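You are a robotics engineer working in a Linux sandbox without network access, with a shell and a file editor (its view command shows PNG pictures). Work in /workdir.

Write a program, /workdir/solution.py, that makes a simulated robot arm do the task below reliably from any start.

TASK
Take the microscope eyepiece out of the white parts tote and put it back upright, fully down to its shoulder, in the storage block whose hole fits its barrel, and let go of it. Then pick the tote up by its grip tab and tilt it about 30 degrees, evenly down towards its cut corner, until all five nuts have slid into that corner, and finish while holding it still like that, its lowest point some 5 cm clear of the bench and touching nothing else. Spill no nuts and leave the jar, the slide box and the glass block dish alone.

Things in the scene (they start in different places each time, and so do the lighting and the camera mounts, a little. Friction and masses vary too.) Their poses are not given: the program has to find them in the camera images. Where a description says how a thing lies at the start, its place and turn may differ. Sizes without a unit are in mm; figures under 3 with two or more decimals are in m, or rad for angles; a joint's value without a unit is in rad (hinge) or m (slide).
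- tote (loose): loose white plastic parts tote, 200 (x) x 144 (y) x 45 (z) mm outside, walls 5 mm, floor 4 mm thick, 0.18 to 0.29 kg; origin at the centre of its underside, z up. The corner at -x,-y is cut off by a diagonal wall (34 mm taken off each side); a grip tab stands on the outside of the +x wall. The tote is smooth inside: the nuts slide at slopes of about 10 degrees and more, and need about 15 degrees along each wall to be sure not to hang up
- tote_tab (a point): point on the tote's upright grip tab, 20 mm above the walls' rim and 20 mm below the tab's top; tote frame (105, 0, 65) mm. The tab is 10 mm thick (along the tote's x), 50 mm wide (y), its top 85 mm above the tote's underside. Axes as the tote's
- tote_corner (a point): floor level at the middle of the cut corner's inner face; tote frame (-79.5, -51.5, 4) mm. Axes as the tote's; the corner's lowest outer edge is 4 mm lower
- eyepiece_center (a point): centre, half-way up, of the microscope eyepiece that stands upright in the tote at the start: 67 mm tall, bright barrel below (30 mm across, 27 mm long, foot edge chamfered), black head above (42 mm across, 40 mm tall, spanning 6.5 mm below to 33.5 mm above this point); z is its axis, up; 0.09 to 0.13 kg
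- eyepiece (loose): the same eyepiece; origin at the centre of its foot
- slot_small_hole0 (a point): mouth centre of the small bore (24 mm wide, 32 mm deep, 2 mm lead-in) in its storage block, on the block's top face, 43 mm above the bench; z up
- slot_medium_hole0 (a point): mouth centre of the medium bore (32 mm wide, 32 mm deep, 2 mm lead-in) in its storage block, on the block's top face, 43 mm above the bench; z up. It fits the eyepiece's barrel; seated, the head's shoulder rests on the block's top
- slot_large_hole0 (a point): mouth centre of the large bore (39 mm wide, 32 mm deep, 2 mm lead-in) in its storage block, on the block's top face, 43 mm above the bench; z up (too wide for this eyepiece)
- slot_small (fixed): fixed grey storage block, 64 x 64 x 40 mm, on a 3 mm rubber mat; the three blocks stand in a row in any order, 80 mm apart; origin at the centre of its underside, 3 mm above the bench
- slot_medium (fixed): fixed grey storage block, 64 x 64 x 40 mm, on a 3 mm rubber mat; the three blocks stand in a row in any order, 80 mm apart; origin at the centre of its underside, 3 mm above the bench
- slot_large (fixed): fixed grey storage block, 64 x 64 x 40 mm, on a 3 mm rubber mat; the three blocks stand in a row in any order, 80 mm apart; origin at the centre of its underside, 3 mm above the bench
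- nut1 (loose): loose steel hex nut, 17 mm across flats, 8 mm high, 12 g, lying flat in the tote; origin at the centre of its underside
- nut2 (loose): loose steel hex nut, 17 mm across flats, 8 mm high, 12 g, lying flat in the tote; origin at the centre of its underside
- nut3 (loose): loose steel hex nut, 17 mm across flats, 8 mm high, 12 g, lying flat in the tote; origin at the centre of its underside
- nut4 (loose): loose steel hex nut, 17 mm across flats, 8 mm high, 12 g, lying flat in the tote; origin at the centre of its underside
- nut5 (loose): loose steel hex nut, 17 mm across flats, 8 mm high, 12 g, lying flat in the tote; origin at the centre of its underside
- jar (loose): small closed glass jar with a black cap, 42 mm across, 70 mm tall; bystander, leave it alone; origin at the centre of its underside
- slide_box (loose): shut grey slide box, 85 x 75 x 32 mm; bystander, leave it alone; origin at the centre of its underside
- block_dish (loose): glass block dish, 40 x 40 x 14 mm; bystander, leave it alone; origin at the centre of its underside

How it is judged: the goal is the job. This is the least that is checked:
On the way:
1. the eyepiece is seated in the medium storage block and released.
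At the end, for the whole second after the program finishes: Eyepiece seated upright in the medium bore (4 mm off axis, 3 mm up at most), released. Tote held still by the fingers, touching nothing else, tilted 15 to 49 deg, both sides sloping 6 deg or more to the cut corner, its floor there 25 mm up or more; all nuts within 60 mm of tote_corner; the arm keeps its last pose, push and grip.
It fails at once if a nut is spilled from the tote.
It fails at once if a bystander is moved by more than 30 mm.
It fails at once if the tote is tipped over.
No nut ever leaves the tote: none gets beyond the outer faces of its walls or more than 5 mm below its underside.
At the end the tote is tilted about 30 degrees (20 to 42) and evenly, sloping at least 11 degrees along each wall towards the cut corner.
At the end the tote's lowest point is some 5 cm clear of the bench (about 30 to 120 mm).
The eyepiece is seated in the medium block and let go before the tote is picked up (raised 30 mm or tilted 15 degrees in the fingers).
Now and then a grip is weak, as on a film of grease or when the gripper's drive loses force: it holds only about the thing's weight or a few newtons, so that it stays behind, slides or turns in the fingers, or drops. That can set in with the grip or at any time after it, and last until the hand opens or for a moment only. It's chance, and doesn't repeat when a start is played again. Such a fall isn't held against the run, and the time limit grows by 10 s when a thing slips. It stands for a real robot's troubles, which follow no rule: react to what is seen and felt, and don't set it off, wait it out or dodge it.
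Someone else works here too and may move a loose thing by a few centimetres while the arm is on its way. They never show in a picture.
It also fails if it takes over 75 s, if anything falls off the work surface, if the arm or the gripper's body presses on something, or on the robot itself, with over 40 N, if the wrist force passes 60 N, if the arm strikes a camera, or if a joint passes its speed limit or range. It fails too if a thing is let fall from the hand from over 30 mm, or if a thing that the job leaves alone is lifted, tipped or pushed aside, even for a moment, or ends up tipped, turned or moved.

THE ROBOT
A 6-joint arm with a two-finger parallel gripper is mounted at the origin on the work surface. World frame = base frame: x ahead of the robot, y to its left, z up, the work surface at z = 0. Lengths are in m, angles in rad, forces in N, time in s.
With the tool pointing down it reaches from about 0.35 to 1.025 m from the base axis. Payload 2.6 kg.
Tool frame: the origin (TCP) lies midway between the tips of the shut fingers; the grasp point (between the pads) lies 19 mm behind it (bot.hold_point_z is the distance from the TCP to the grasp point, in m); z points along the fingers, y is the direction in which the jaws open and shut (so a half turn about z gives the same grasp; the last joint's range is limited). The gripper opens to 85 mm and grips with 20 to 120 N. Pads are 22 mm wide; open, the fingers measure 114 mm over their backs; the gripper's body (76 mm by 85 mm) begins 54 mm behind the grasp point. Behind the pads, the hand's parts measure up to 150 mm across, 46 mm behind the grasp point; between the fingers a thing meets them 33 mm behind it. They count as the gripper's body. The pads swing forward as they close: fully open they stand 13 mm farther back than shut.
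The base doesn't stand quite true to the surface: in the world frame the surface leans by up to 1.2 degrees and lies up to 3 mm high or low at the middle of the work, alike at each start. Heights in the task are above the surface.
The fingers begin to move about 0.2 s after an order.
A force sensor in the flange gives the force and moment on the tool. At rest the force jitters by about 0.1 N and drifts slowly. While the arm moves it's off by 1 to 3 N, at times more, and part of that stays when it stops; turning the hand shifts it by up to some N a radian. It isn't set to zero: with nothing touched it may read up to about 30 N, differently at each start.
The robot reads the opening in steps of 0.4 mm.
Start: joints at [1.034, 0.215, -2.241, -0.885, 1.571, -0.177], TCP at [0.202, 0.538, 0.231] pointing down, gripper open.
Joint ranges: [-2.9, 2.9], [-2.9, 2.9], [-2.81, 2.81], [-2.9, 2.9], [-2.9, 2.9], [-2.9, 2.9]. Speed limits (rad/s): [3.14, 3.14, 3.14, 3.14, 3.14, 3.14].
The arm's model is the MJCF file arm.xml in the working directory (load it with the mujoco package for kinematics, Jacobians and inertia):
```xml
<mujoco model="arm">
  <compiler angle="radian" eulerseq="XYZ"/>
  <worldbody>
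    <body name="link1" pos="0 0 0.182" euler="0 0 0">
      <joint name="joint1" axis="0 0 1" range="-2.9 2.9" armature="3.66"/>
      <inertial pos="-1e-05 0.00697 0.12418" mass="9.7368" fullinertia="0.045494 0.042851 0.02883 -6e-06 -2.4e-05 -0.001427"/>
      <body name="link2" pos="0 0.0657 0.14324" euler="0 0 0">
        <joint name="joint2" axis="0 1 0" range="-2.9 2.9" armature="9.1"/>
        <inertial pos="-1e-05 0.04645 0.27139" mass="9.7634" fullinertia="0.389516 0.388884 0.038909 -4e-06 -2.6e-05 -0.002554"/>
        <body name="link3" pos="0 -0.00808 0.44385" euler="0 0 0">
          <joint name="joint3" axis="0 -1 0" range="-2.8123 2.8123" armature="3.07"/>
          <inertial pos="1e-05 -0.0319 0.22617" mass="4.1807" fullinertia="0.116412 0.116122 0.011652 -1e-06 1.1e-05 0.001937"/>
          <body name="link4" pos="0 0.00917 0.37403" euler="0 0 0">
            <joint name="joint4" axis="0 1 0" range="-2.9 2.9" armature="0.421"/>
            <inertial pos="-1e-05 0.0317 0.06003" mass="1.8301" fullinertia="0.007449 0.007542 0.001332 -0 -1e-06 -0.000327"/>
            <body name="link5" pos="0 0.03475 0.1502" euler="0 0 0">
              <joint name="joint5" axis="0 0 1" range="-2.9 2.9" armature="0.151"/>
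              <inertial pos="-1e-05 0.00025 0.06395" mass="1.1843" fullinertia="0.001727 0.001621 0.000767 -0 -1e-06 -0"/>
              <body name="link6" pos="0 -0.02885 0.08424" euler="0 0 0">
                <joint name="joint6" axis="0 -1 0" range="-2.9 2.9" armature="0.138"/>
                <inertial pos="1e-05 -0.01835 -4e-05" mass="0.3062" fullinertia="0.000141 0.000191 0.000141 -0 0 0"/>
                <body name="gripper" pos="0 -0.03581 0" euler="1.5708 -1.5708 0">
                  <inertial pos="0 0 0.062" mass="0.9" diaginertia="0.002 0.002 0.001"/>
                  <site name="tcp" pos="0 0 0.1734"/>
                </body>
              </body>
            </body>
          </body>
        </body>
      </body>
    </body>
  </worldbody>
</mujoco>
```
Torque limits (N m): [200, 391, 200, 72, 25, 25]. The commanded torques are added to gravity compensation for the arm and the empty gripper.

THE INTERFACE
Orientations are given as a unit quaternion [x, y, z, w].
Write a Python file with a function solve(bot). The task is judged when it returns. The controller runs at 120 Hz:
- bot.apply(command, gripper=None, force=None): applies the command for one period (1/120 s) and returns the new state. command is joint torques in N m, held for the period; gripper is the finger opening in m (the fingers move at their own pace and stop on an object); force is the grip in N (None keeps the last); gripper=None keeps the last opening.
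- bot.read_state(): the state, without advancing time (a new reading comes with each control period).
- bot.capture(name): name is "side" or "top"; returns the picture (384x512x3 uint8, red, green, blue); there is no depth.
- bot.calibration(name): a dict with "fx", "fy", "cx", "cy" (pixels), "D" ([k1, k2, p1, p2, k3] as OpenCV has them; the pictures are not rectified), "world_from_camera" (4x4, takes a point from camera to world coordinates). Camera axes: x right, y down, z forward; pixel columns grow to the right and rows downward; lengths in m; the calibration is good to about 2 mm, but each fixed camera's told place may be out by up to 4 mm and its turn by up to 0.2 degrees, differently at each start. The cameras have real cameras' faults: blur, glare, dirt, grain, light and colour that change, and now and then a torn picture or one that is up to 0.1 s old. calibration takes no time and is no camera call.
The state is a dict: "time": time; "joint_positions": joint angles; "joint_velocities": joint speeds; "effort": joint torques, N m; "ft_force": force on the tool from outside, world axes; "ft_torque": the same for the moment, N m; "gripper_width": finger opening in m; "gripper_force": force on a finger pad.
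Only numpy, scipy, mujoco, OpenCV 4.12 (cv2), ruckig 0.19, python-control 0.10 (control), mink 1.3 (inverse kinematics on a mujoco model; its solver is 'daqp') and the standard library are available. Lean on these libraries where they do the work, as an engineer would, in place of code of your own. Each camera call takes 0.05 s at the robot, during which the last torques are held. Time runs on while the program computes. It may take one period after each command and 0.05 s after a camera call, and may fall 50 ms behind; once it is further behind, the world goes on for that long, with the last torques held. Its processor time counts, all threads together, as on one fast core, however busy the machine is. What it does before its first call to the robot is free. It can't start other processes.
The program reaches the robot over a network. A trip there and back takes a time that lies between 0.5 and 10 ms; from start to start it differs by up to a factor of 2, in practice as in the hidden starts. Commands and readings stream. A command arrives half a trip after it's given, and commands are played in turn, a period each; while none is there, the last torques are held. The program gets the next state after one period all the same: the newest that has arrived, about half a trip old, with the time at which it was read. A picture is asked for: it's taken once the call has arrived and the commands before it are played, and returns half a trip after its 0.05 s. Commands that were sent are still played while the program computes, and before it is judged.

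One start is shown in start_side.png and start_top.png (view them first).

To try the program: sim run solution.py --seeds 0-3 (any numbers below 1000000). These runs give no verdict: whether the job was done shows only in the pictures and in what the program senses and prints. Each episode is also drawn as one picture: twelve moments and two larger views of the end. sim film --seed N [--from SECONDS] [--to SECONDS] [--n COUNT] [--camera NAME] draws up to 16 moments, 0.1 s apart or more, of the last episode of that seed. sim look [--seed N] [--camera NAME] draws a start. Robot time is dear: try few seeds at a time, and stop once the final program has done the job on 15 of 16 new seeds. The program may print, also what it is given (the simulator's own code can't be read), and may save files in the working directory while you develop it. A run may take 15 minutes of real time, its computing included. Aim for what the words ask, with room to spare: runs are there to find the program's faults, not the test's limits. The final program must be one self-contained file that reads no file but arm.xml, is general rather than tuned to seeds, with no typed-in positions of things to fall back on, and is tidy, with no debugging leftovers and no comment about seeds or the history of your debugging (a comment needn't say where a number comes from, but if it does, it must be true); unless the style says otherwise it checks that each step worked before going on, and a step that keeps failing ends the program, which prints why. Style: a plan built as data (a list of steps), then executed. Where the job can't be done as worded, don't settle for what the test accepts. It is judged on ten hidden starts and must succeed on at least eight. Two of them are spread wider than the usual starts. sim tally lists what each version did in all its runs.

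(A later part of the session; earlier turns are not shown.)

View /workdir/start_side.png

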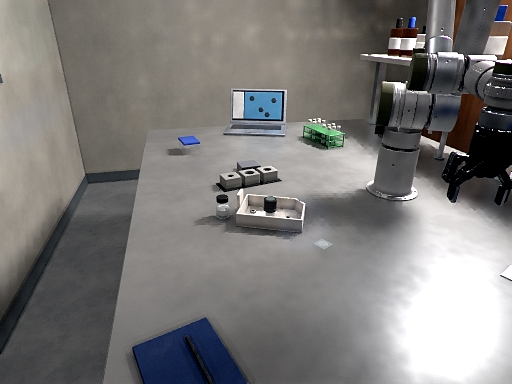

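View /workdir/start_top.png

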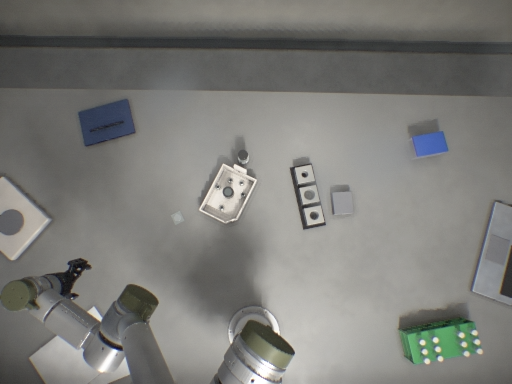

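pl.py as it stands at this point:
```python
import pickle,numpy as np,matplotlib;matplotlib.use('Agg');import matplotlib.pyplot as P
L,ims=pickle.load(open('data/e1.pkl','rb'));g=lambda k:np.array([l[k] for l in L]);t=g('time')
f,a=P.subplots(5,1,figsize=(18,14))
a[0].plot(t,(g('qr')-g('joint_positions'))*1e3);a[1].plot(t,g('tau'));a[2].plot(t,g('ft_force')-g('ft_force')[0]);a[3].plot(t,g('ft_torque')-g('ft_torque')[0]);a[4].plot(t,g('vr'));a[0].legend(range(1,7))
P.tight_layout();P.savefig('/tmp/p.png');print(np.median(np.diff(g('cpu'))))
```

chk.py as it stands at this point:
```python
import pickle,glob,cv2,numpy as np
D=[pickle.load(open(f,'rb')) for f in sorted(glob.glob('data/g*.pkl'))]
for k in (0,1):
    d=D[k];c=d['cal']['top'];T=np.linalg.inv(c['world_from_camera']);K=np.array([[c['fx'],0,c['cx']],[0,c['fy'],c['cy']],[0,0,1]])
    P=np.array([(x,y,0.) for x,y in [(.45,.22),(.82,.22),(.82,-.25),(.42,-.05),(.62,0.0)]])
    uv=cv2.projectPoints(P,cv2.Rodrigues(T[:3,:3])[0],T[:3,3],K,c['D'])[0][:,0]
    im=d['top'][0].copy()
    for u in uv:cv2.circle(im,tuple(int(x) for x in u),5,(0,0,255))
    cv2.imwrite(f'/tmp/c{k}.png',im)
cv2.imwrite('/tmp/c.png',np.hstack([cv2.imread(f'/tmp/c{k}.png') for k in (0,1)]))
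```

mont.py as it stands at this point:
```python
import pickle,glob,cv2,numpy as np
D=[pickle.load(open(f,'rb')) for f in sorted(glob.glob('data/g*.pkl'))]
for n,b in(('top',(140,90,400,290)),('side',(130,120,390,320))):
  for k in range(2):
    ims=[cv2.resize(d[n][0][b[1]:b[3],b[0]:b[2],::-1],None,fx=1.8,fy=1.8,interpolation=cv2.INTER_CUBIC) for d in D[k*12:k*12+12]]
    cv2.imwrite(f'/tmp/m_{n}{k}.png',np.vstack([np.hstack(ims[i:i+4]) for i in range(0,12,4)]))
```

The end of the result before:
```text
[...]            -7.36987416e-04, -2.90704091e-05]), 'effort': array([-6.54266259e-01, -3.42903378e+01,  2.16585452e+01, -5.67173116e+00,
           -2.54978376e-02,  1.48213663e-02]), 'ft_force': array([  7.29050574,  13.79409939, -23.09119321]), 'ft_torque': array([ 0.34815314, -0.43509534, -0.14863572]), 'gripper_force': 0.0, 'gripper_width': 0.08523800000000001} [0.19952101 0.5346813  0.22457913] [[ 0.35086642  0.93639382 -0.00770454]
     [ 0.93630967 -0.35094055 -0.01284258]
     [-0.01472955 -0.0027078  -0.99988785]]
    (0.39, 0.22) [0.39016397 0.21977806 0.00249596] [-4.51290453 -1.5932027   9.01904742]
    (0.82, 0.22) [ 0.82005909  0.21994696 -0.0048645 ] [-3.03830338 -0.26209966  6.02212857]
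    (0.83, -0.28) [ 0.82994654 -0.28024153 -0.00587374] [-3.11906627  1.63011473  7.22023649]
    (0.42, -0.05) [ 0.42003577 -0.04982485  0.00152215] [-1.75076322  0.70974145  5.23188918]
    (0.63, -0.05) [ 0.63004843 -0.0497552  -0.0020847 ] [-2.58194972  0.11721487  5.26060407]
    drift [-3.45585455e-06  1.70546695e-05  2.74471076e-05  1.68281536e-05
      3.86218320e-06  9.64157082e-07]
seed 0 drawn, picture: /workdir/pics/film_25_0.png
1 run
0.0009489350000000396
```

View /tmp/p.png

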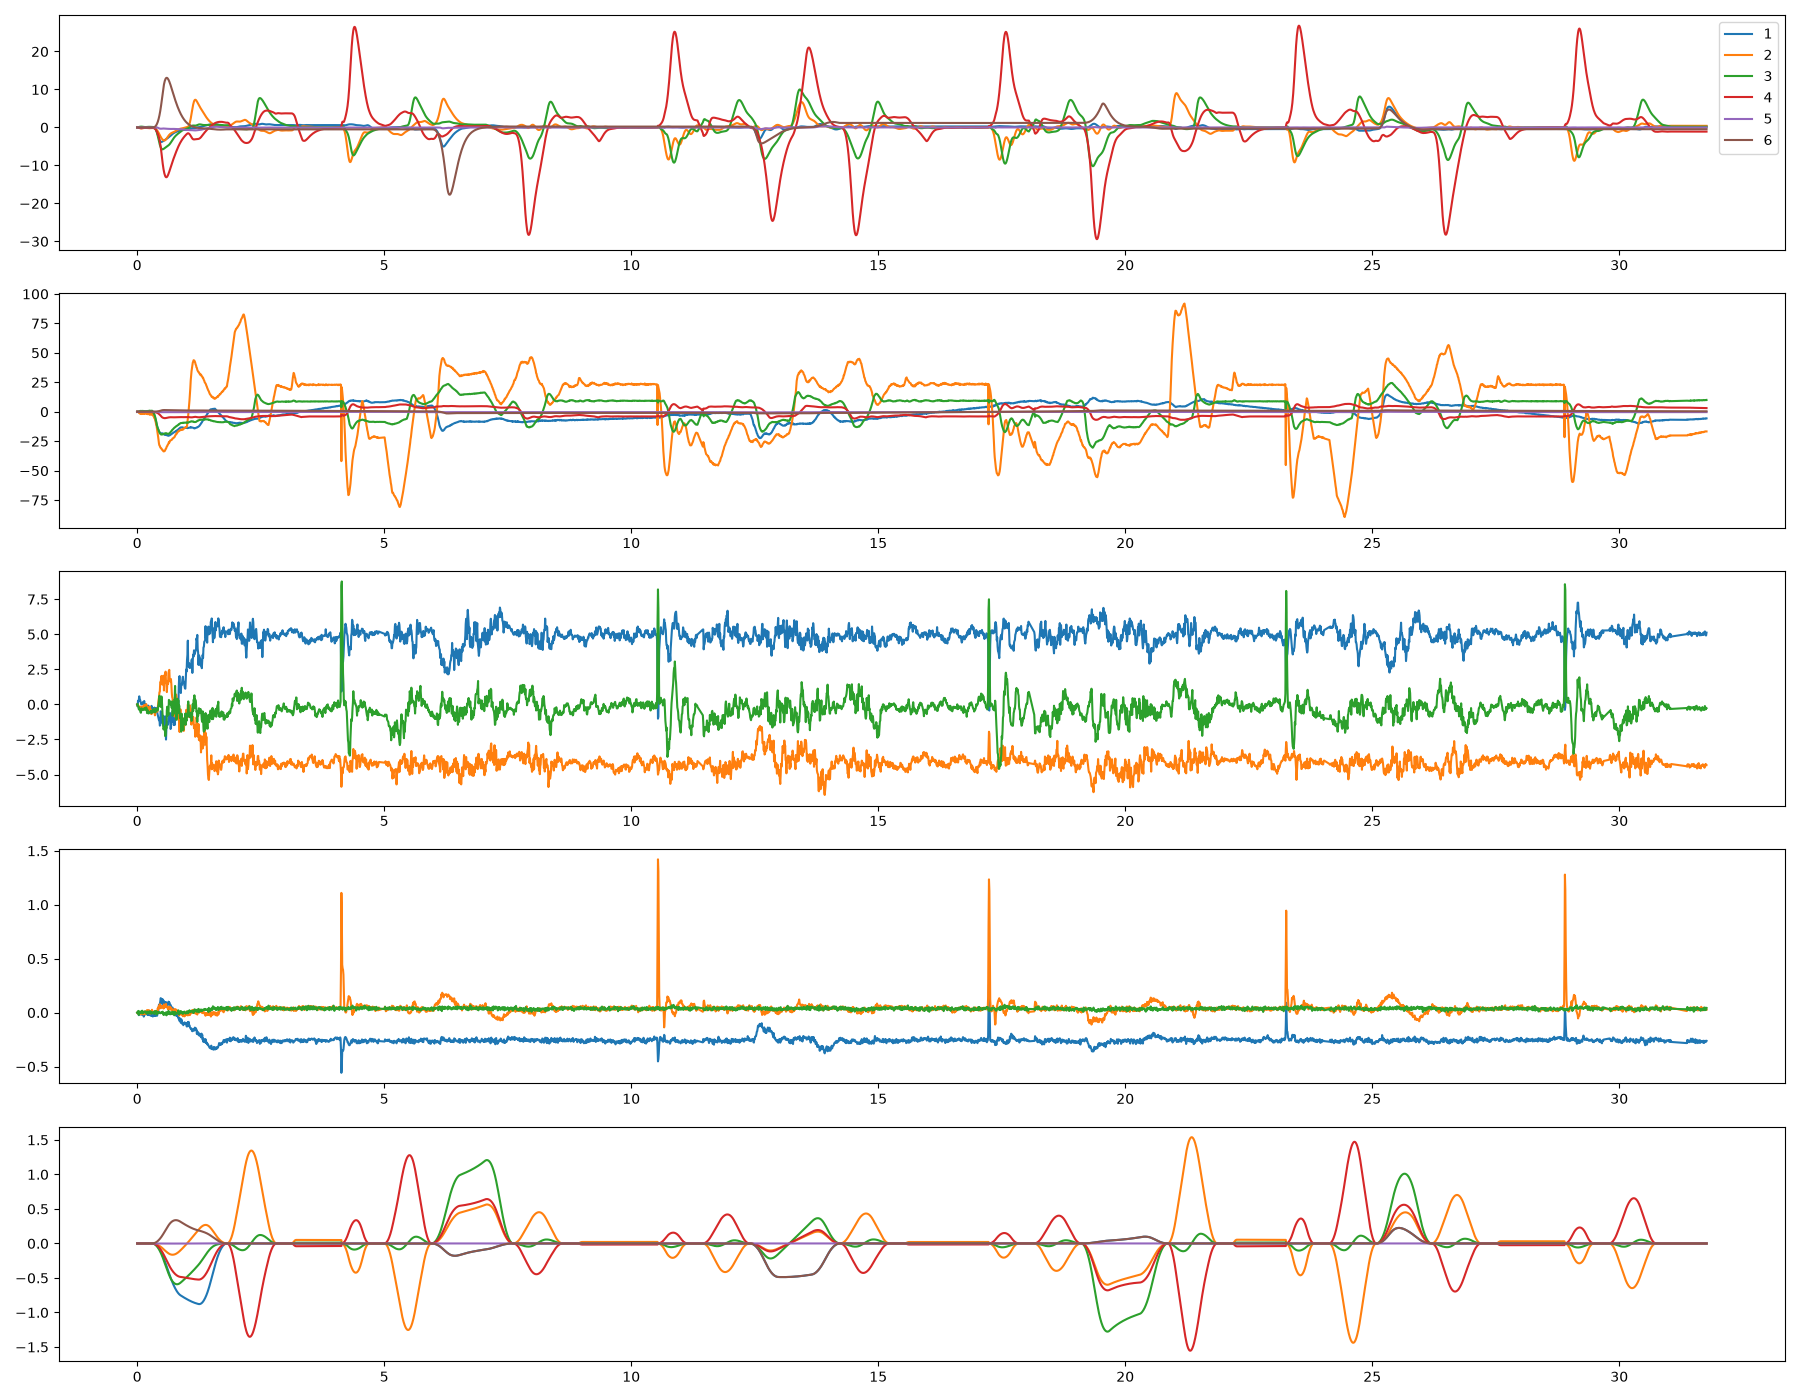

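```bash
cd /workdir; cat > pl2.py <<'E'
import pickle,numpy as np,matplotlib;matplotlib.use('Agg');import matplotlib.pyplot as P,mujoco,cv2
from scipy.signal import savgol_filter as sg
L,ims=pickle.load(open('data/e1.pkl','rb'));g=lambda k:np.array([l[k] for l in L]);t=g('time')
m=mujoco.MjModel.from_xml_path('arm.xml');d=mujoco.MjData(m);m.opt.gravity[:]=0
q,v,tau=g('joint_positions'),g('joint_velocities'),g('tau');a=sg(v,11,2,deriv=1,delta=1/120,axis=0)
r=[]
for i in range(len(t)):
    d.qpos[:]=q[i];d.qvel[:]=v[i];d.qacc[:]=a[i];mujoco.mj_inverse(m,d);r.append(d.qfrc_inverse.copy())
r=sg(np.roll(tau,1,0),11,2,axis=0)-np.array(r)
f,ax=P.subplots(3,3,figsize=(18,13))
for j in range(6):
    ax.flat[j].plot(v[:,j],r[:,j],'.',ms=2);k=abs(v[:,j])>.01
    if k.sum()>9:print(j,np.linalg.lstsq(np.c_[np.sign(v[k,j]),v[k,j],np.ones(k.sum())],r[k,j],rcond=None)[0],v[-30:,j].std(),q[-10:,j].std())
ax.flat[6].plot(t[:200],g('gripper_width')[:200]);ax.flat[7].plot(t[:300],g('gripper_force')[:300]);ax.flat[8].plot(np.diff(t)[:600],'.')
P.tight_layout();P.savefig('/tmp/p.png')
cv2.imwrite('/tmp/c.png',np.vstack([np.hstack([i[k][:,:,::-1] for i in ims[:4]]) for k in(1,2)]))
E
python pl2.py
```

View /tmp/p.png

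View /tmp/c.png

```text
0 [ 8.34055606e+00  4.58143617e+00 -7.87208986e-03] 0.0005409832744878075 2.2475979788752823e-06
1 [ 2.24741023e+01  1.64260103e+01 -1.04294622e-02] 0.00043237163287671856 1.8028020463574512e-06
2 [ 9.10290963  4.72307136 -0.04569336] 0.0005270924110264982 1.8880761127507318e-06
3 [3.94195322 1.1847745  0.0059056 ] 0.00042096014825810133 1.9523203260988163e-06
5 [ 1.06311435e+00  4.19005655e-01 -2.24030774e-04] 0.0005045096156178235 1.6957173360961593e-06
```

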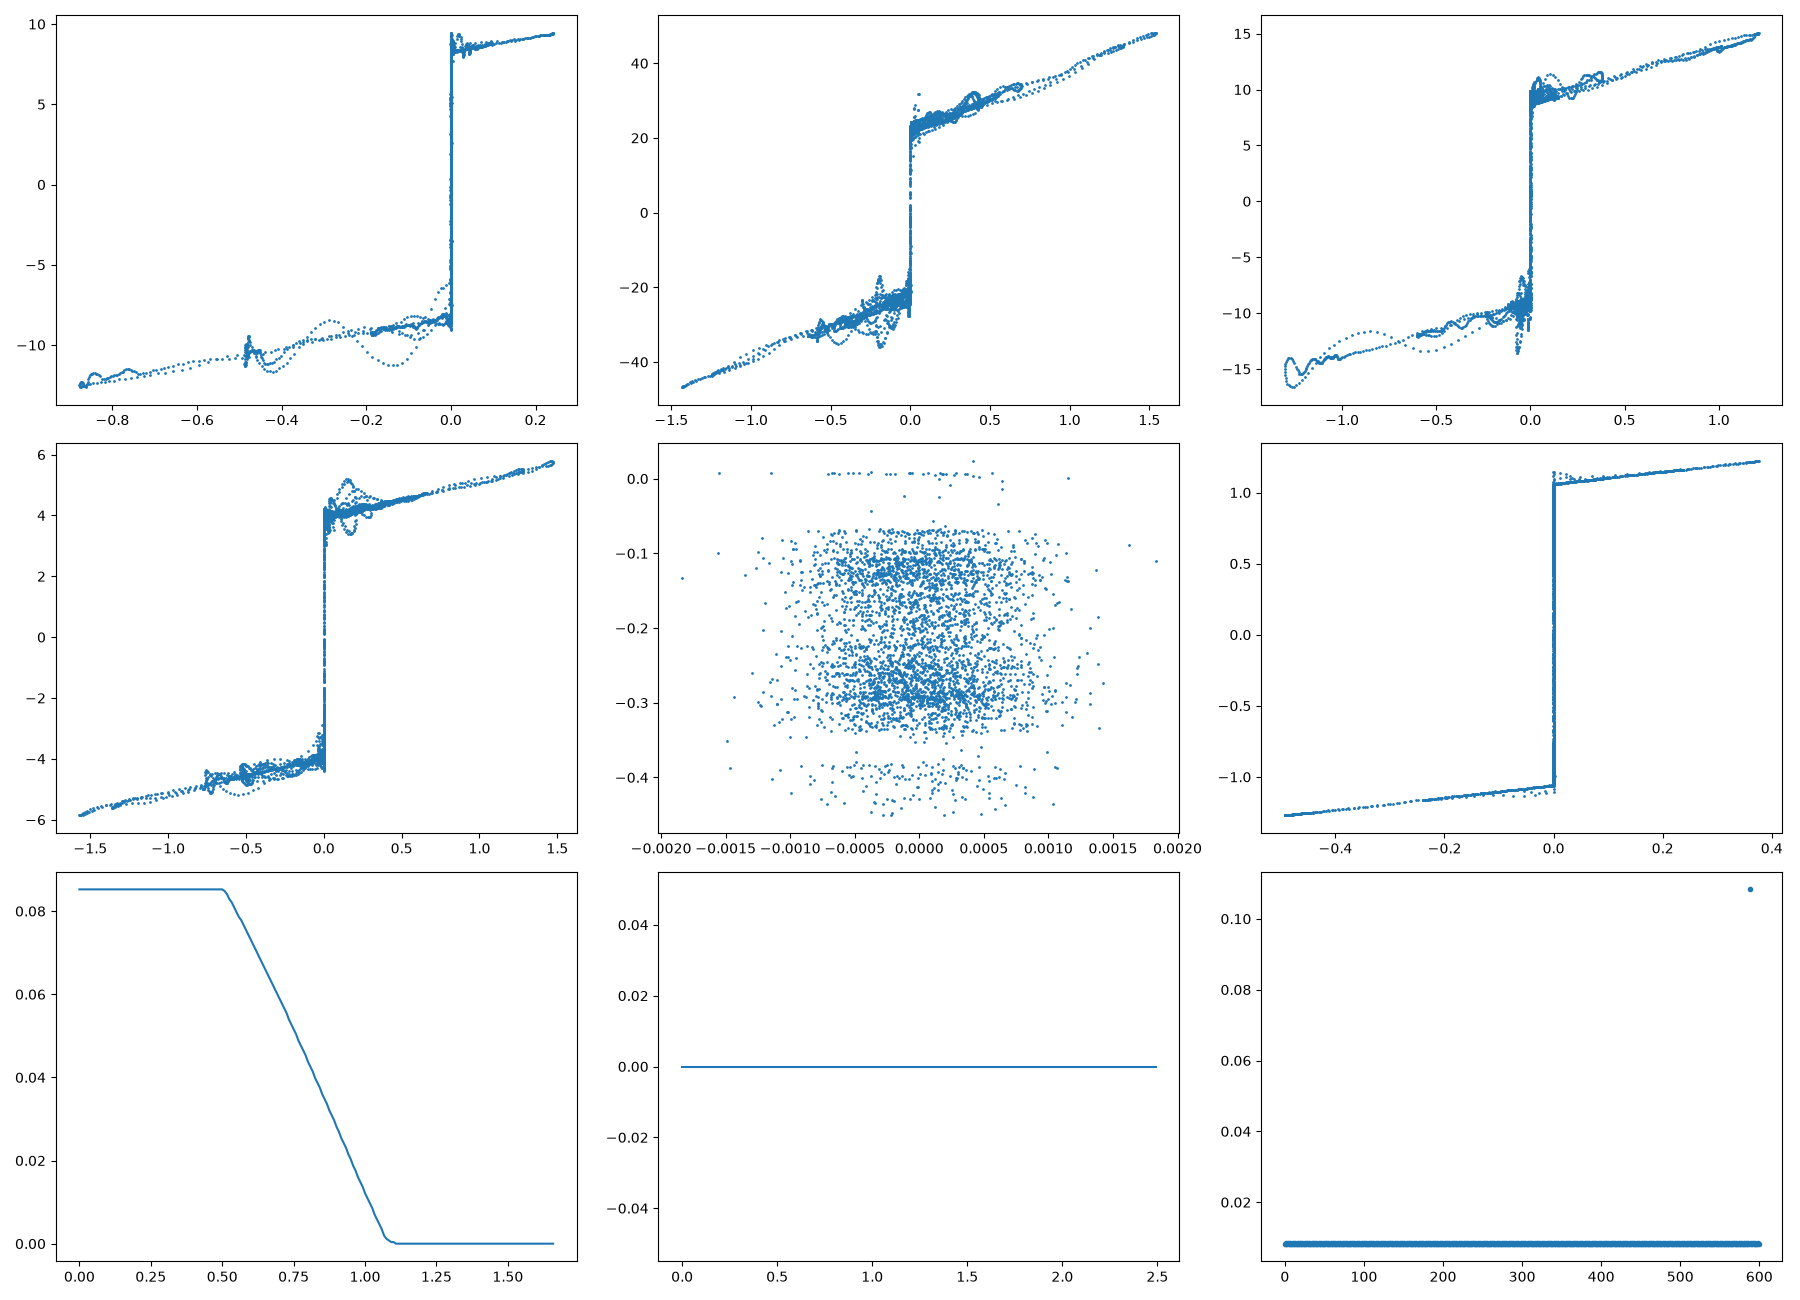

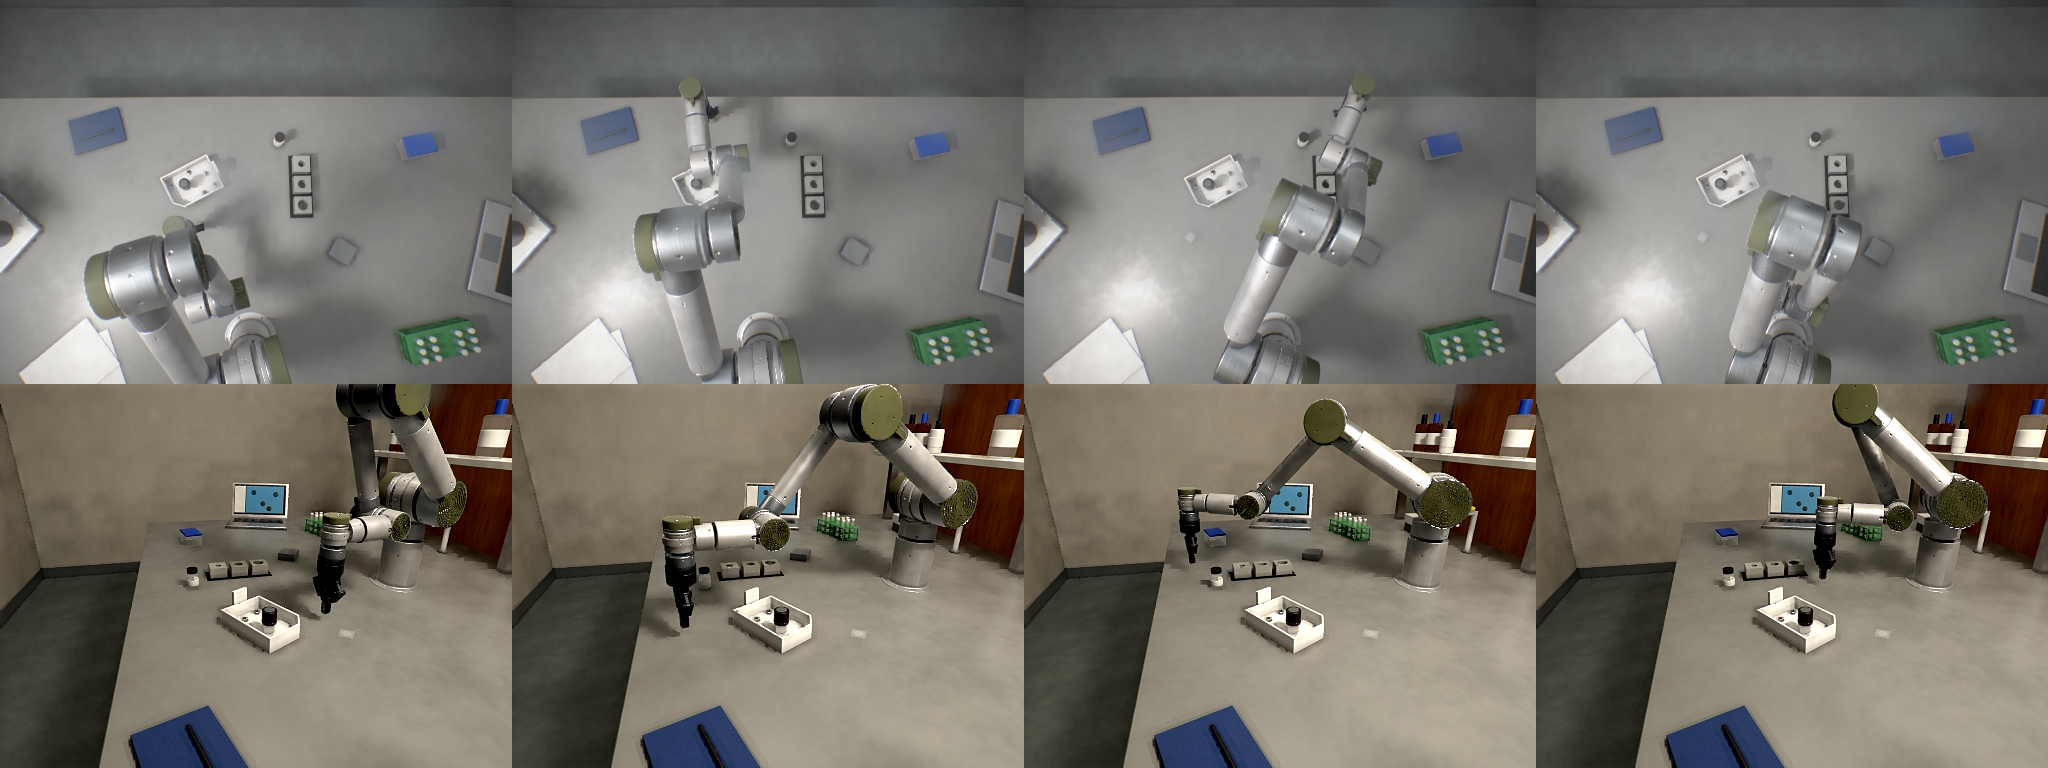

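```bash
cd /workdir; cat > vis.py <<'E'
import cv2
import numpy as np
from scipy.spatial.transform import Rotation

UP = np.array([0.0, 0.0, 1.0])
# The bench in the base frame, z = a + b x + c y, measured by touching it with the fingertips.
BENCH = np.array([0.0093, -0.0173, 0.0020])

TOTE_OUTLINE = np.array([(100, -72), (100, 72), (-100, 72), (-100, -38), (-66, -72)]) / 1e3
TOTE_INSIDE = np.array([(95, -67), (95, 67), (-95, 67), (-95, -36), (-64, -67)]) / 1e3
TOTE_FLOOR, TOTE_RIM = 0.004, 0.045
TAB_X, TAB_TOP = 0.105, 0.085
BLOCK_TOP, BLOCK_PITCH = 0.043, 0.080
BARREL_LENGTH, EYEPIECE_LENGTH, HEAD_RADIUS = 0.027, 0.067, 0.021


def unit(v):
    return v / np.linalg.norm(v, axis=-1, keepdims=True)


def frame(position=(0, 0, 0), rotvec=(0, 0, 0)):
    pose = np.eye(4)
    pose[:3, :3] = Rotation.from_rotvec(rotvec).as_matrix()
    pose[:3, 3] = position
    return pose


def place(pose, points):
    return np.asarray(points) @ pose[:3, :3].T + pose[:3, 3]


def bench_z(x, y):
    return BENCH[0] + BENCH[1] * x + BENCH[2] * y


def on_bench(x, y, yaw=0.0, height=0.0):
    """Pose of something that stands square to the bench."""
    return frame((x, y, bench_z(x, y)), (BENCH[2], -BENCH[1], 0)) @ frame(height * UP, yaw * UP)


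def rectangle(x, y, half_x, half_y):
    return np.array([(1, -1), (1, 1), (-1, 1), (-1, -1)]) * (half_x, half_y) + (x, y)


def circle(x, y, radius, count=24):
    angle = np.linspace(0, 2 * np.pi, count, endpoint=False)
    return np.c_[np.cos(angle), np.sin(angle)] * radius + (x, y)


def prism_edges(polygon, low, high, top_sign, side_sign=0, step=0.006, outline_only=False):
    """Samples on a convex prism's edges, one row each: point, tangent, the two faces' normals,
    the outward direction, the expected contrast (+1 brighter inside, -1 darker, 0 either) and
    whether the edge shows only as an outline. With low = None there is just the top face."""
    rows = []

    def add(a, b, face1, face2, outward, sign, outline):
        count = max(1, round(np.linalg.norm(b - a) / step))
        for u in (np.arange(count) + 0.5) / count:
            rows.append(np.r_[a + u * (b - a), unit(b - a), face1, face2, outward, sign, outline])

    corners = np.c_[polygon, np.zeros(len(polygon))]
    normals = unit(np.cross(np.roll(corners, -1, 0) - corners, UP))
    for a, b, normal, before in zip(corners, np.roll(corners, -1, 0), normals, np.roll(normals, 1, 0)):
        if low is None:
            add(a + high * UP, b + high * UP, UP, UP, normal, top_sign, False)
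            continue
        add(a + high * UP, b + high * UP, UP, normal, normal + outline_only * UP, top_sign, outline_only)
        add(a + low * UP, b + low * UP, -UP, normal, normal - UP, side_sign, True)
        add(a + low * UP, a + high * UP, before, normal, before + normal, side_sign, True)
    return np.array(rows)


TOTE_EDGES = np.vstack([prism_edges(TOTE_OUTLINE, 0.0, TOTE_RIM, +1),
                        prism_edges(TOTE_INSIDE, None, TOTE_RIM, -1),
                        prism_edges(rectangle(TAB_X, 0, 0.005, 0.025), 0.0, TAB_TOP, +1)])
BLOCK_EDGES = np.vstack([prism_edges(rectangle(k * BLOCK_PITCH, 0, 0.032, 0.032), None, BLOCK_TOP, +1)
                         for k in (-1, 0, 1)])
HEAD_EDGES = prism_edges(circle(0, 0, HEAD_RADIUS), BARREL_LENGTH, EYEPIECE_LENGTH, -1, -1,
                         outline_only=True)


class Camera:
    def __init__(self, calibration):
        c = calibration
        self.matrix = np.array([[c["fx"], 0, c["cx"]], [0, c["fy"], c["cy"]], [0, 0, 1]])
        self.distortion = np.array(c["D"], float)
        self.pose = np.array(c["world_from_camera"], float)
        self.image = None
        self.arm = np.empty((0, 4))

    def load(self, pictures, arm=np.empty((0, 4))):
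        """Keeps the median of the pictures (less grain, no tears) as log brightness."""
        grey = np.median([p.astype(np.float32).mean(2) for p in pictures], axis=0)
        self.image = cv2.GaussianBlur(np.log(grey + 20), (0, 0), 0.6)
        self.arm = arm

    def project(self, points):
        local = (points.reshape(-1, 3) - self.pose[:3, 3]) @ self.pose[:3, :3]
        pixels = cv2.projectPoints(local, np.zeros(3), np.zeros(3), self.matrix, self.distortion)[0]
        return pixels.reshape(*points.shape[:-1], 2)

    def sample(self, pixels):
        return cv2.remap(self.image, pixels.astype(np.float32), None, cv2.INTER_CUBIC,
                         borderMode=cv2.BORDER_REPLICATE)

    def clear_of_arm(self, points):
        rays = self.pose[:3, 3] - points
        centres = self.arm[None, :, :3] - points[:, None]
        along = np.einsum("nkj,nj->nk", centres, unit(rays)).clip(0)
        return ((centres ** 2).sum(2) - along ** 2 > self.arm[:, 3] ** 2).all(1)

    def edges(self, model, pose):
        """The model's edge samples that show: own-frame points, pixels, image normals, contrast."""
        points = place(pose, model[:, :3])
        tangent, face1, face2, outward = (model[:, i:i + 3] @ pose[:3, :3].T for i in (3, 6, 9, 12))
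        ray = self.pose[:3, 3] - points
        front1, front2 = (face1 * ray).sum(1) > 0, (face2 * ray).sum(1) > 0
        shown = np.where(model[:, 16], front1 != front2, front1 | front2) & self.clear_of_arm(points)
        shown &= np.linalg.norm(np.cross(unit(ray), tangent), axis=1) > 0.35
        if not shown.any():
            return None
        points = points[shown]
        pixels, ahead, outside = self.project(
            np.array([points, points + 1e-3 * tangent[shown], points + 1e-3 * outward[shown]]))
        normal = unit(ahead - pixels)[:, ::-1] * (1, -1)
        normal *= np.sign((normal * (outside - pixels)).sum(1))[:, None]
        return model[shown, :3], pixels, normal, model[shown, 15]

    def contrast(self, pixels, normal, sign, offsets):
        """Edge strength, in the expected sense, at these offsets along each normal."""
        probes = pixels[:, None] + offsets[None, :, None] * normal[:, None]
        drop = self.sample(probes - 0.6 * normal[:, None]) - self.sample(probes + 0.6 * normal[:, None])
        return np.where(sign[:, None] == 0, np.abs(drop), sign[:, None] * drop)


SLIDE = np.eye(6)[:2]
SLIDE_AND_TURN = np.eye(6)[[0, 1, 5]]
TRANSLATE = np.eye(6)[:3]
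EDGE_CONTRAST = 0.06


def fit(cameras, model, pose, freedoms, reaches=(4, 3, 2, 1.5, 1.5)):
    """Pulls the model's edges onto the pictures' edges, moving it along the given own-frame twists."""
    for reach in reaches:
        offsets = np.arange(-reach, reach + 0.01, 0.25)
        rows, misses = [1e2 * np.diag(np.abs(freedoms) @ [1, 1, 1, 0.1, 0.1, 0.1])], [np.zeros(len(freedoms))]
        for camera in cameras:
            seen = camera.edges(model, pose)
            if seen is None:
                continue
            points, pixels, normal, sign = seen
            strength = camera.contrast(pixels, normal, sign, offsets)
            best = (strength * np.exp(-0.5 * (offsets / reach) ** 2)).argmax(1)
            weight = np.tanh(strength[np.arange(len(best)), best].clip(0) / (2 * EDGE_CONTRAST))
            weight = np.sqrt(weight * np.where(sign == 0, 0.3, 1) / (1 + (2 * offsets[best] / reach) ** 2) ** 2)
            nudged = camera.project(np.array([place(pose, points + 1e-4 * (f[:3] + np.cross(f[3:], points)))
                                              for f in freedoms]))
            rows.append(((nudged - pixels) * normal).sum(2).T / 1e-4 * weight[:, None])
            misses.append(offsets[best] * weight)
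        twist = np.linalg.lstsq(np.vstack(rows), np.concatenate(misses), rcond=None)[0] @ freedoms
        pose = pose @ frame(twist[:3], twist[3:])
    return pose


def support(cameras, model, pose):
    """How well the pictures show the model at this pose: about 1 for all edges, 0 for none."""
    votes = [np.zeros(3)]
    for camera in cameras:
        seen = camera.edges(model, pose)
        if seen is not None:
            _, pixels, normal, sign = seen
            strength = camera.contrast(pixels, normal, sign, np.zeros(1))[sign != 0, 0]
            votes.append(np.tanh(strength / EDGE_CONTRAST))
    return np.concatenate(votes).mean()


CELL = 0.004
SEARCH_X, SEARCH_Y = np.arange(0.22, 1.0, CELL), np.arange(-0.55, 0.62, CELL)


def band_pass(image):
    return cv2.GaussianBlur(image, (0, 0), 0.7) - cv2.GaussianBlur(image, (0, 0), 2.5)


def plan_view(camera, height):
    """The picture redrawn on a level grid at this height above the bench, as local contrast."""
    x, y = np.meshgrid(SEARCH_X, SEARCH_Y)
    view = camera.sample(camera.project(np.dstack([x, y, bench_z(x, y) + height])))
    return np.tanh(band_pass(view) / 0.06)


def search(view, shapes, yaws, count):
    """Best places (x, y, yaw) for a drawing made of (polygon, shade) pairs."""
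    half = int(max(np.linalg.norm(p, axis=1).max() for p, _ in shapes) / CELL) + 4
    found = []
    for yaw in yaws:
        drawing = np.full((2 * half + 1, 2 * half + 1), 128, np.uint8)
        for polygon, shade in shapes:
            cells = polygon @ frame(rotvec=yaw * UP)[:2, :2].T / CELL + half
            cv2.fillPoly(drawing, [np.int32(cells * 16)], 128 + 127 * shade, cv2.LINE_AA, 4)
        score = cv2.matchTemplate(view, band_pass(drawing.astype(np.float32)), cv2.TM_CCORR)
        _, peak, _, (col, row) = cv2.minMaxLoc(score)
        found.append((peak, SEARCH_X[col + half], SEARCH_Y[row + half], yaw))
    return [place_[1:] for place_ in sorted(found, reverse=True)[:count]]


def best_fit(cameras, model, guesses, freedoms):
    poses = [fit(cameras, model, guess, freedoms) for guess in guesses]
    return max(((support(cameras, model, pose), pose) for pose in poses), key=lambda pair: pair[0])


def find_tote(top, view):
    drawing = [(TOTE_OUTLINE, 1.0), (TOTE_INSIDE * 0.96, 0.4), (rectangle(TAB_X, 0, 0.005, 0.025), 1.0)]
    guesses = [on_bench(x, y, yaw + flip) for x, y, yaw in search(view, drawing, np.radians(range(0, 360, 5)), 2)
               for flip in (0, np.pi)]
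    return best_fit([top], TOTE_EDGES, guesses, SLIDE_AND_TURN)


def find_blocks(top, view):
    drawing = [(rectangle(0, 0, 0.122, 0.042), -1.0)]
    for k in (-1, 0, 1):
        drawing += [(rectangle(k * BLOCK_PITCH, 0, 0.030, 0.030), 0.6), (circle(k * BLOCK_PITCH, 0, 0.014), -0.5)]
    guesses = [on_bench(*found) for found in search(view, drawing, np.radians(range(-90, 90, 5)), 2)]
    return best_fit([top], BLOCK_EDGES, guesses, SLIDE_AND_TURN)


def bore_radii(top, blocks):
    """Each bore's radius: where its surroundings brighten fastest on the way out from its centre."""
    radii = np.arange(0.007, 0.027, 0.00025)
    rings = np.array([np.c_[circle(0, 0, r, 32), np.full(32, BLOCK_TOP)] for r in radii])
    found = []
    for k in (-1, 0, 1):
        profile = top.sample(top.project(place(blocks, rings + (k * BLOCK_PITCH, 0, 0)))).mean(1)
        rise = np.gradient(np.exp(profile))
        rise = (rise - 0.5 * rise.max()).clip(0)
        found.append(rise @ radii / rise.sum())
    return np.array(found)
E
cat > tv.py <<'E'
import pickle,glob,time,sys
from vis import *
cv2.setNumThreads(1)
D=[pickle.load(open(f,'rb')) for f in sorted(glob.glob('data/g*.pkl'))]
def draw(cam,pic,items,box,S=4):
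    im=cv2.resize(pic[box[1]:box[3],box[0]:box[2],::-1],None,fx=S,fy=S,interpolation=cv2.INTER_CUBIC)
    for m,p in items:
        e=cam.edges(m,p)
        if e is None: continue
        for u,s in zip(e[1],e[3]):cv2.circle(im,tuple(np.int32((u-box[:2]+.5)*S)),1,{1:(0,0,255),-1:(255,100,0),0:(0,200,0)}[int(s)],-1)
    return im
if __name__=='__main__':
  out={'top':[],'side':[]}
  for i,d in enumerate(D):
    t0=time.process_time()
    top,side=Camera(d['cal']['top']),Camera(d['cal']['side']);top.load(d['top']);side.load(d['side'])
    v=plan_view(top,.044)
    st,T=find_tote(top,v);sb,B=find_blocks(top,v);r=bore_radii(top,B)
    t1=time.process_time()
    vv=plan_view(top,.06);x,y=np.meshgrid(SEARCH_X,SEARCH_Y)
    loc=place(np.linalg.inv(T),np.dstack([x,y,x*0]));vv[(abs(loc[...,0])>.095)|(abs(loc[...,1])>.067)]=0
    (x,y,_),=search(vv,[(circle(0,0,.021),-1)],[0],1)
    se,E=best_fit([top],HEAD_EDGES,[on_bench(x,y,0,.004)],SLIDE)
    ds=[]
    for m,p in((TOTE_EDGES,T),(BLOCK_EDGES,B),(HEAD_EDGES,E)):
        q=fit([side],m,p,TRANSLATE,(5,4,3,2,1.5,1.5));ds.append((np.round(side.project(q[:3,3])-side.project(p[:3,3]),1),round(support([side],m,q),2)))
    print(i,'%.2f'%(t1-t0),np.round([st,sb,se],2),np.round(np.sort(r)*1e3,1),np.round(T[:2,3],2),np.round(place(np.linalg.inv(T),E[:3,3])[:2]*1e3),*[f'{a}{b:.2f}' for a,b in ds])
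    it=[(TOTE_EDGES,T),(BLOCK_EDGES,B),(HEAD_EDGES,E)]
    for n,c in(('top',top),('side',side)):
        u=np.int32(c.project((T[:3,3]+B[:3,3])/2));out[n].append(draw(c,d[n][0],it,np.r_[u-(80,45),u+(80,55)],3))
  for n in out:cv2.imwrite(f'/tmp/f_{n}.png',np.vstack([np.hstack(out[n][i:i+4]) for i in range(0,24,4)]))
E
python tv.py
```

View /tmp/f_top.png

```text
0 1.62 [0.78 0.98 0.89] [11.7 15.8 19.8] [0.58 0.17] [-2. -1.] [-2.  -0.1]0.48 [-1.3 -0.3]0.96 [-1.9 -0.8]0.88
1 0.63 [0.76 0.97 0.88] [11.  14.7 18.4] [0.58 0.22] [-25.   3.] [1.2 0.6]0.62 [0.5 0.3]0.92 [ 1.4 -0.3]0.93
2 0.18 [0.73 0.98 0.89] [12.  15.9 19.7] [0.61 0.09] [-19.  -5.] [ 0.5 -0.3]0.28 [ 0.2 -0.3]0.94 [ 0.6 -0.7]0.78
3 0.20 [0.81 0.9  0.89] [11.5 13.4 18.1] [0.55 0.02] [-19.   4.] [-0.2  1.5]0.41 [-1.  1.]0.92 [0.1 0.9]0.93
4 0.19 [0.55 0.98 0.89] [11.  16.  19.9] [0.64 0.05] [-34.  -8.] [-1.4  1.5]0.77 [-1.7  1.1]0.93 [-1.7  1. ]0.93
5 0.19 [0.7  0.97 0.88] [11.3 15.5 19.8] [0.49 0.2 ] [-15. -11.] [-1.6  0.5]0.09 [-0.7  0.4]0.59 [-0.5 -0.2]0.93
6 0.22 [0.52 0.98 0.89] [11.9 16.1 19.8] [0.6  0.13] [-17. -11.] [-0.4  0.7]0.74 [0.3 0.2]0.90 [-0.  -0.2]0.93
7 0.22 [0.8  0.93 0.89] [12.1 14.  19.3] [0.46 0.17] [-34. -13.] [-0.9  0.7]0.65 [-1.2 -0.1]0.90 [-0.9 -0.1]0.93
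8 0.25 [0.72 0.98 0.89] [10.9 15.5 19.6] [0.58 0.07] [14.  0.] [ 0.3 -0.6]0.65 [ 0.  -0.7]0.87 [ 0.4 -1.2]0.92
9 0.21 [0.58 0.98 0.89] [10.7 15.  19. ] [0.48 0.09] [-20.  -1.] [0.4 1.8]0.65 [-0.1  1.6]0.79 [0.6 1.3]0.93
10 0.18 [0.69 0.98 0.89] [11.5 15.5 19.6] [0.58 0.03] [17.  5.] [0.3 1.4]0.64 [-0.2  0.8]0.89 [0.2 0.9]0.93
11 0.19 [0.46 0.97 0.89] [11.  15.7 18.9] [0.53 0.06] [-8.  4.] [-2.5 -0.1]0.74 [-2.4  0. ]0.86 [-2.3 -0.6]0.91
12 0.20 [0.62 0.96 0.89] [11.8 15.5 19.9] [0.56 0.21] [-33.   8.] [-0.7 -0.1]0.72 [-1.  -0.2]0.75 [-0.4 -1.1]0.83
13 0.29 [0.68 0.97 0.81] [10.5 16.2 19.6] [0.46 0.28] [-37. -13.] [ 1.  -0.6]0.72 [ 0.6 -0.6]0.91 [ 1.1 -1.4]0.93
14 0.29 [0.68 0.95 0.89] [12.2 16.5 19.9] [0.51 0.11] [25.  4.] [-1.6  0.1]0.41 [-1.2 -0. ]0.76 [-1.6 -0.7]0.93
15 0.24 [0.68 0.97 0.89] [12.6 16.3 20.3] [0.53 0.09] [-20.  -3.] [0.4 0.5]0.74 [0.3 0.3]0.84 [ 0.6 -0.1]0.86
16 0.40 [0.75 0.97 0.88] [11.3 15.9 20. ] [0.54 0.19] [  7. -13.] [-1.7  0.4]0.61 [-1.7  0. ]0.76 [-1.4 -0.8]0.59
17 0.26 [0.71 0.97 0.89] [12.  16.1 20.1] [0.6  0.08] [-24. -15.] [-2.  -0.9]0.67 [-1.6 -0.9]0.84 [-1.9 -1.8]0.93
18 0.41 [0.55 0.87 0.89] [10.9 13.  17.9] [0.54 0.2 ] [-12. -16.] [-0.1  1.7]0.44 [-0.6  0.8]0.90 [0.1 0.7]0.93
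19 0.23 [0.84 0.98 0.89] [11.7 16.7 20.1] [0.54 0.07] [29. 15.] [-1.1 -0.4]0.50 [-0.9 -0.5]0.81 [-1.3 -1.4]0.68
20 0.31 [0.76 0.97 0.89] [11.4 16.1 20. ] [0.49 0.2 ] [-24.  -2.] [-1.1  0.4]0.81 [-0.8  0. ]0.87 [-0.8 -0.2]0.91
21 0.26 [0.75 0.96 0.78] [11.9 15.8 19.8] [0.58 0.12] [ 9. 11.] [1.7 0.3]0.58 [0.8 0.2]0.93 [ 2.  -0.5]0.93
22 0.29 [0.71 0.98 0.89] [11.5 15.7 19.7] [0.54 0.09] [-24. -11.] [-0.   0.3]0.60 [-0.6  0.2]0.93 [ 0.3 -0.5]0.56
23 0.26 [0.75 0.98 0.89] [12.2 16.2 20.3] [0.52 0.18] [21. -4.] [0.  0.4]0.83 [-0.8  0.4]0.90 [-0.  -0.2]0.88
```

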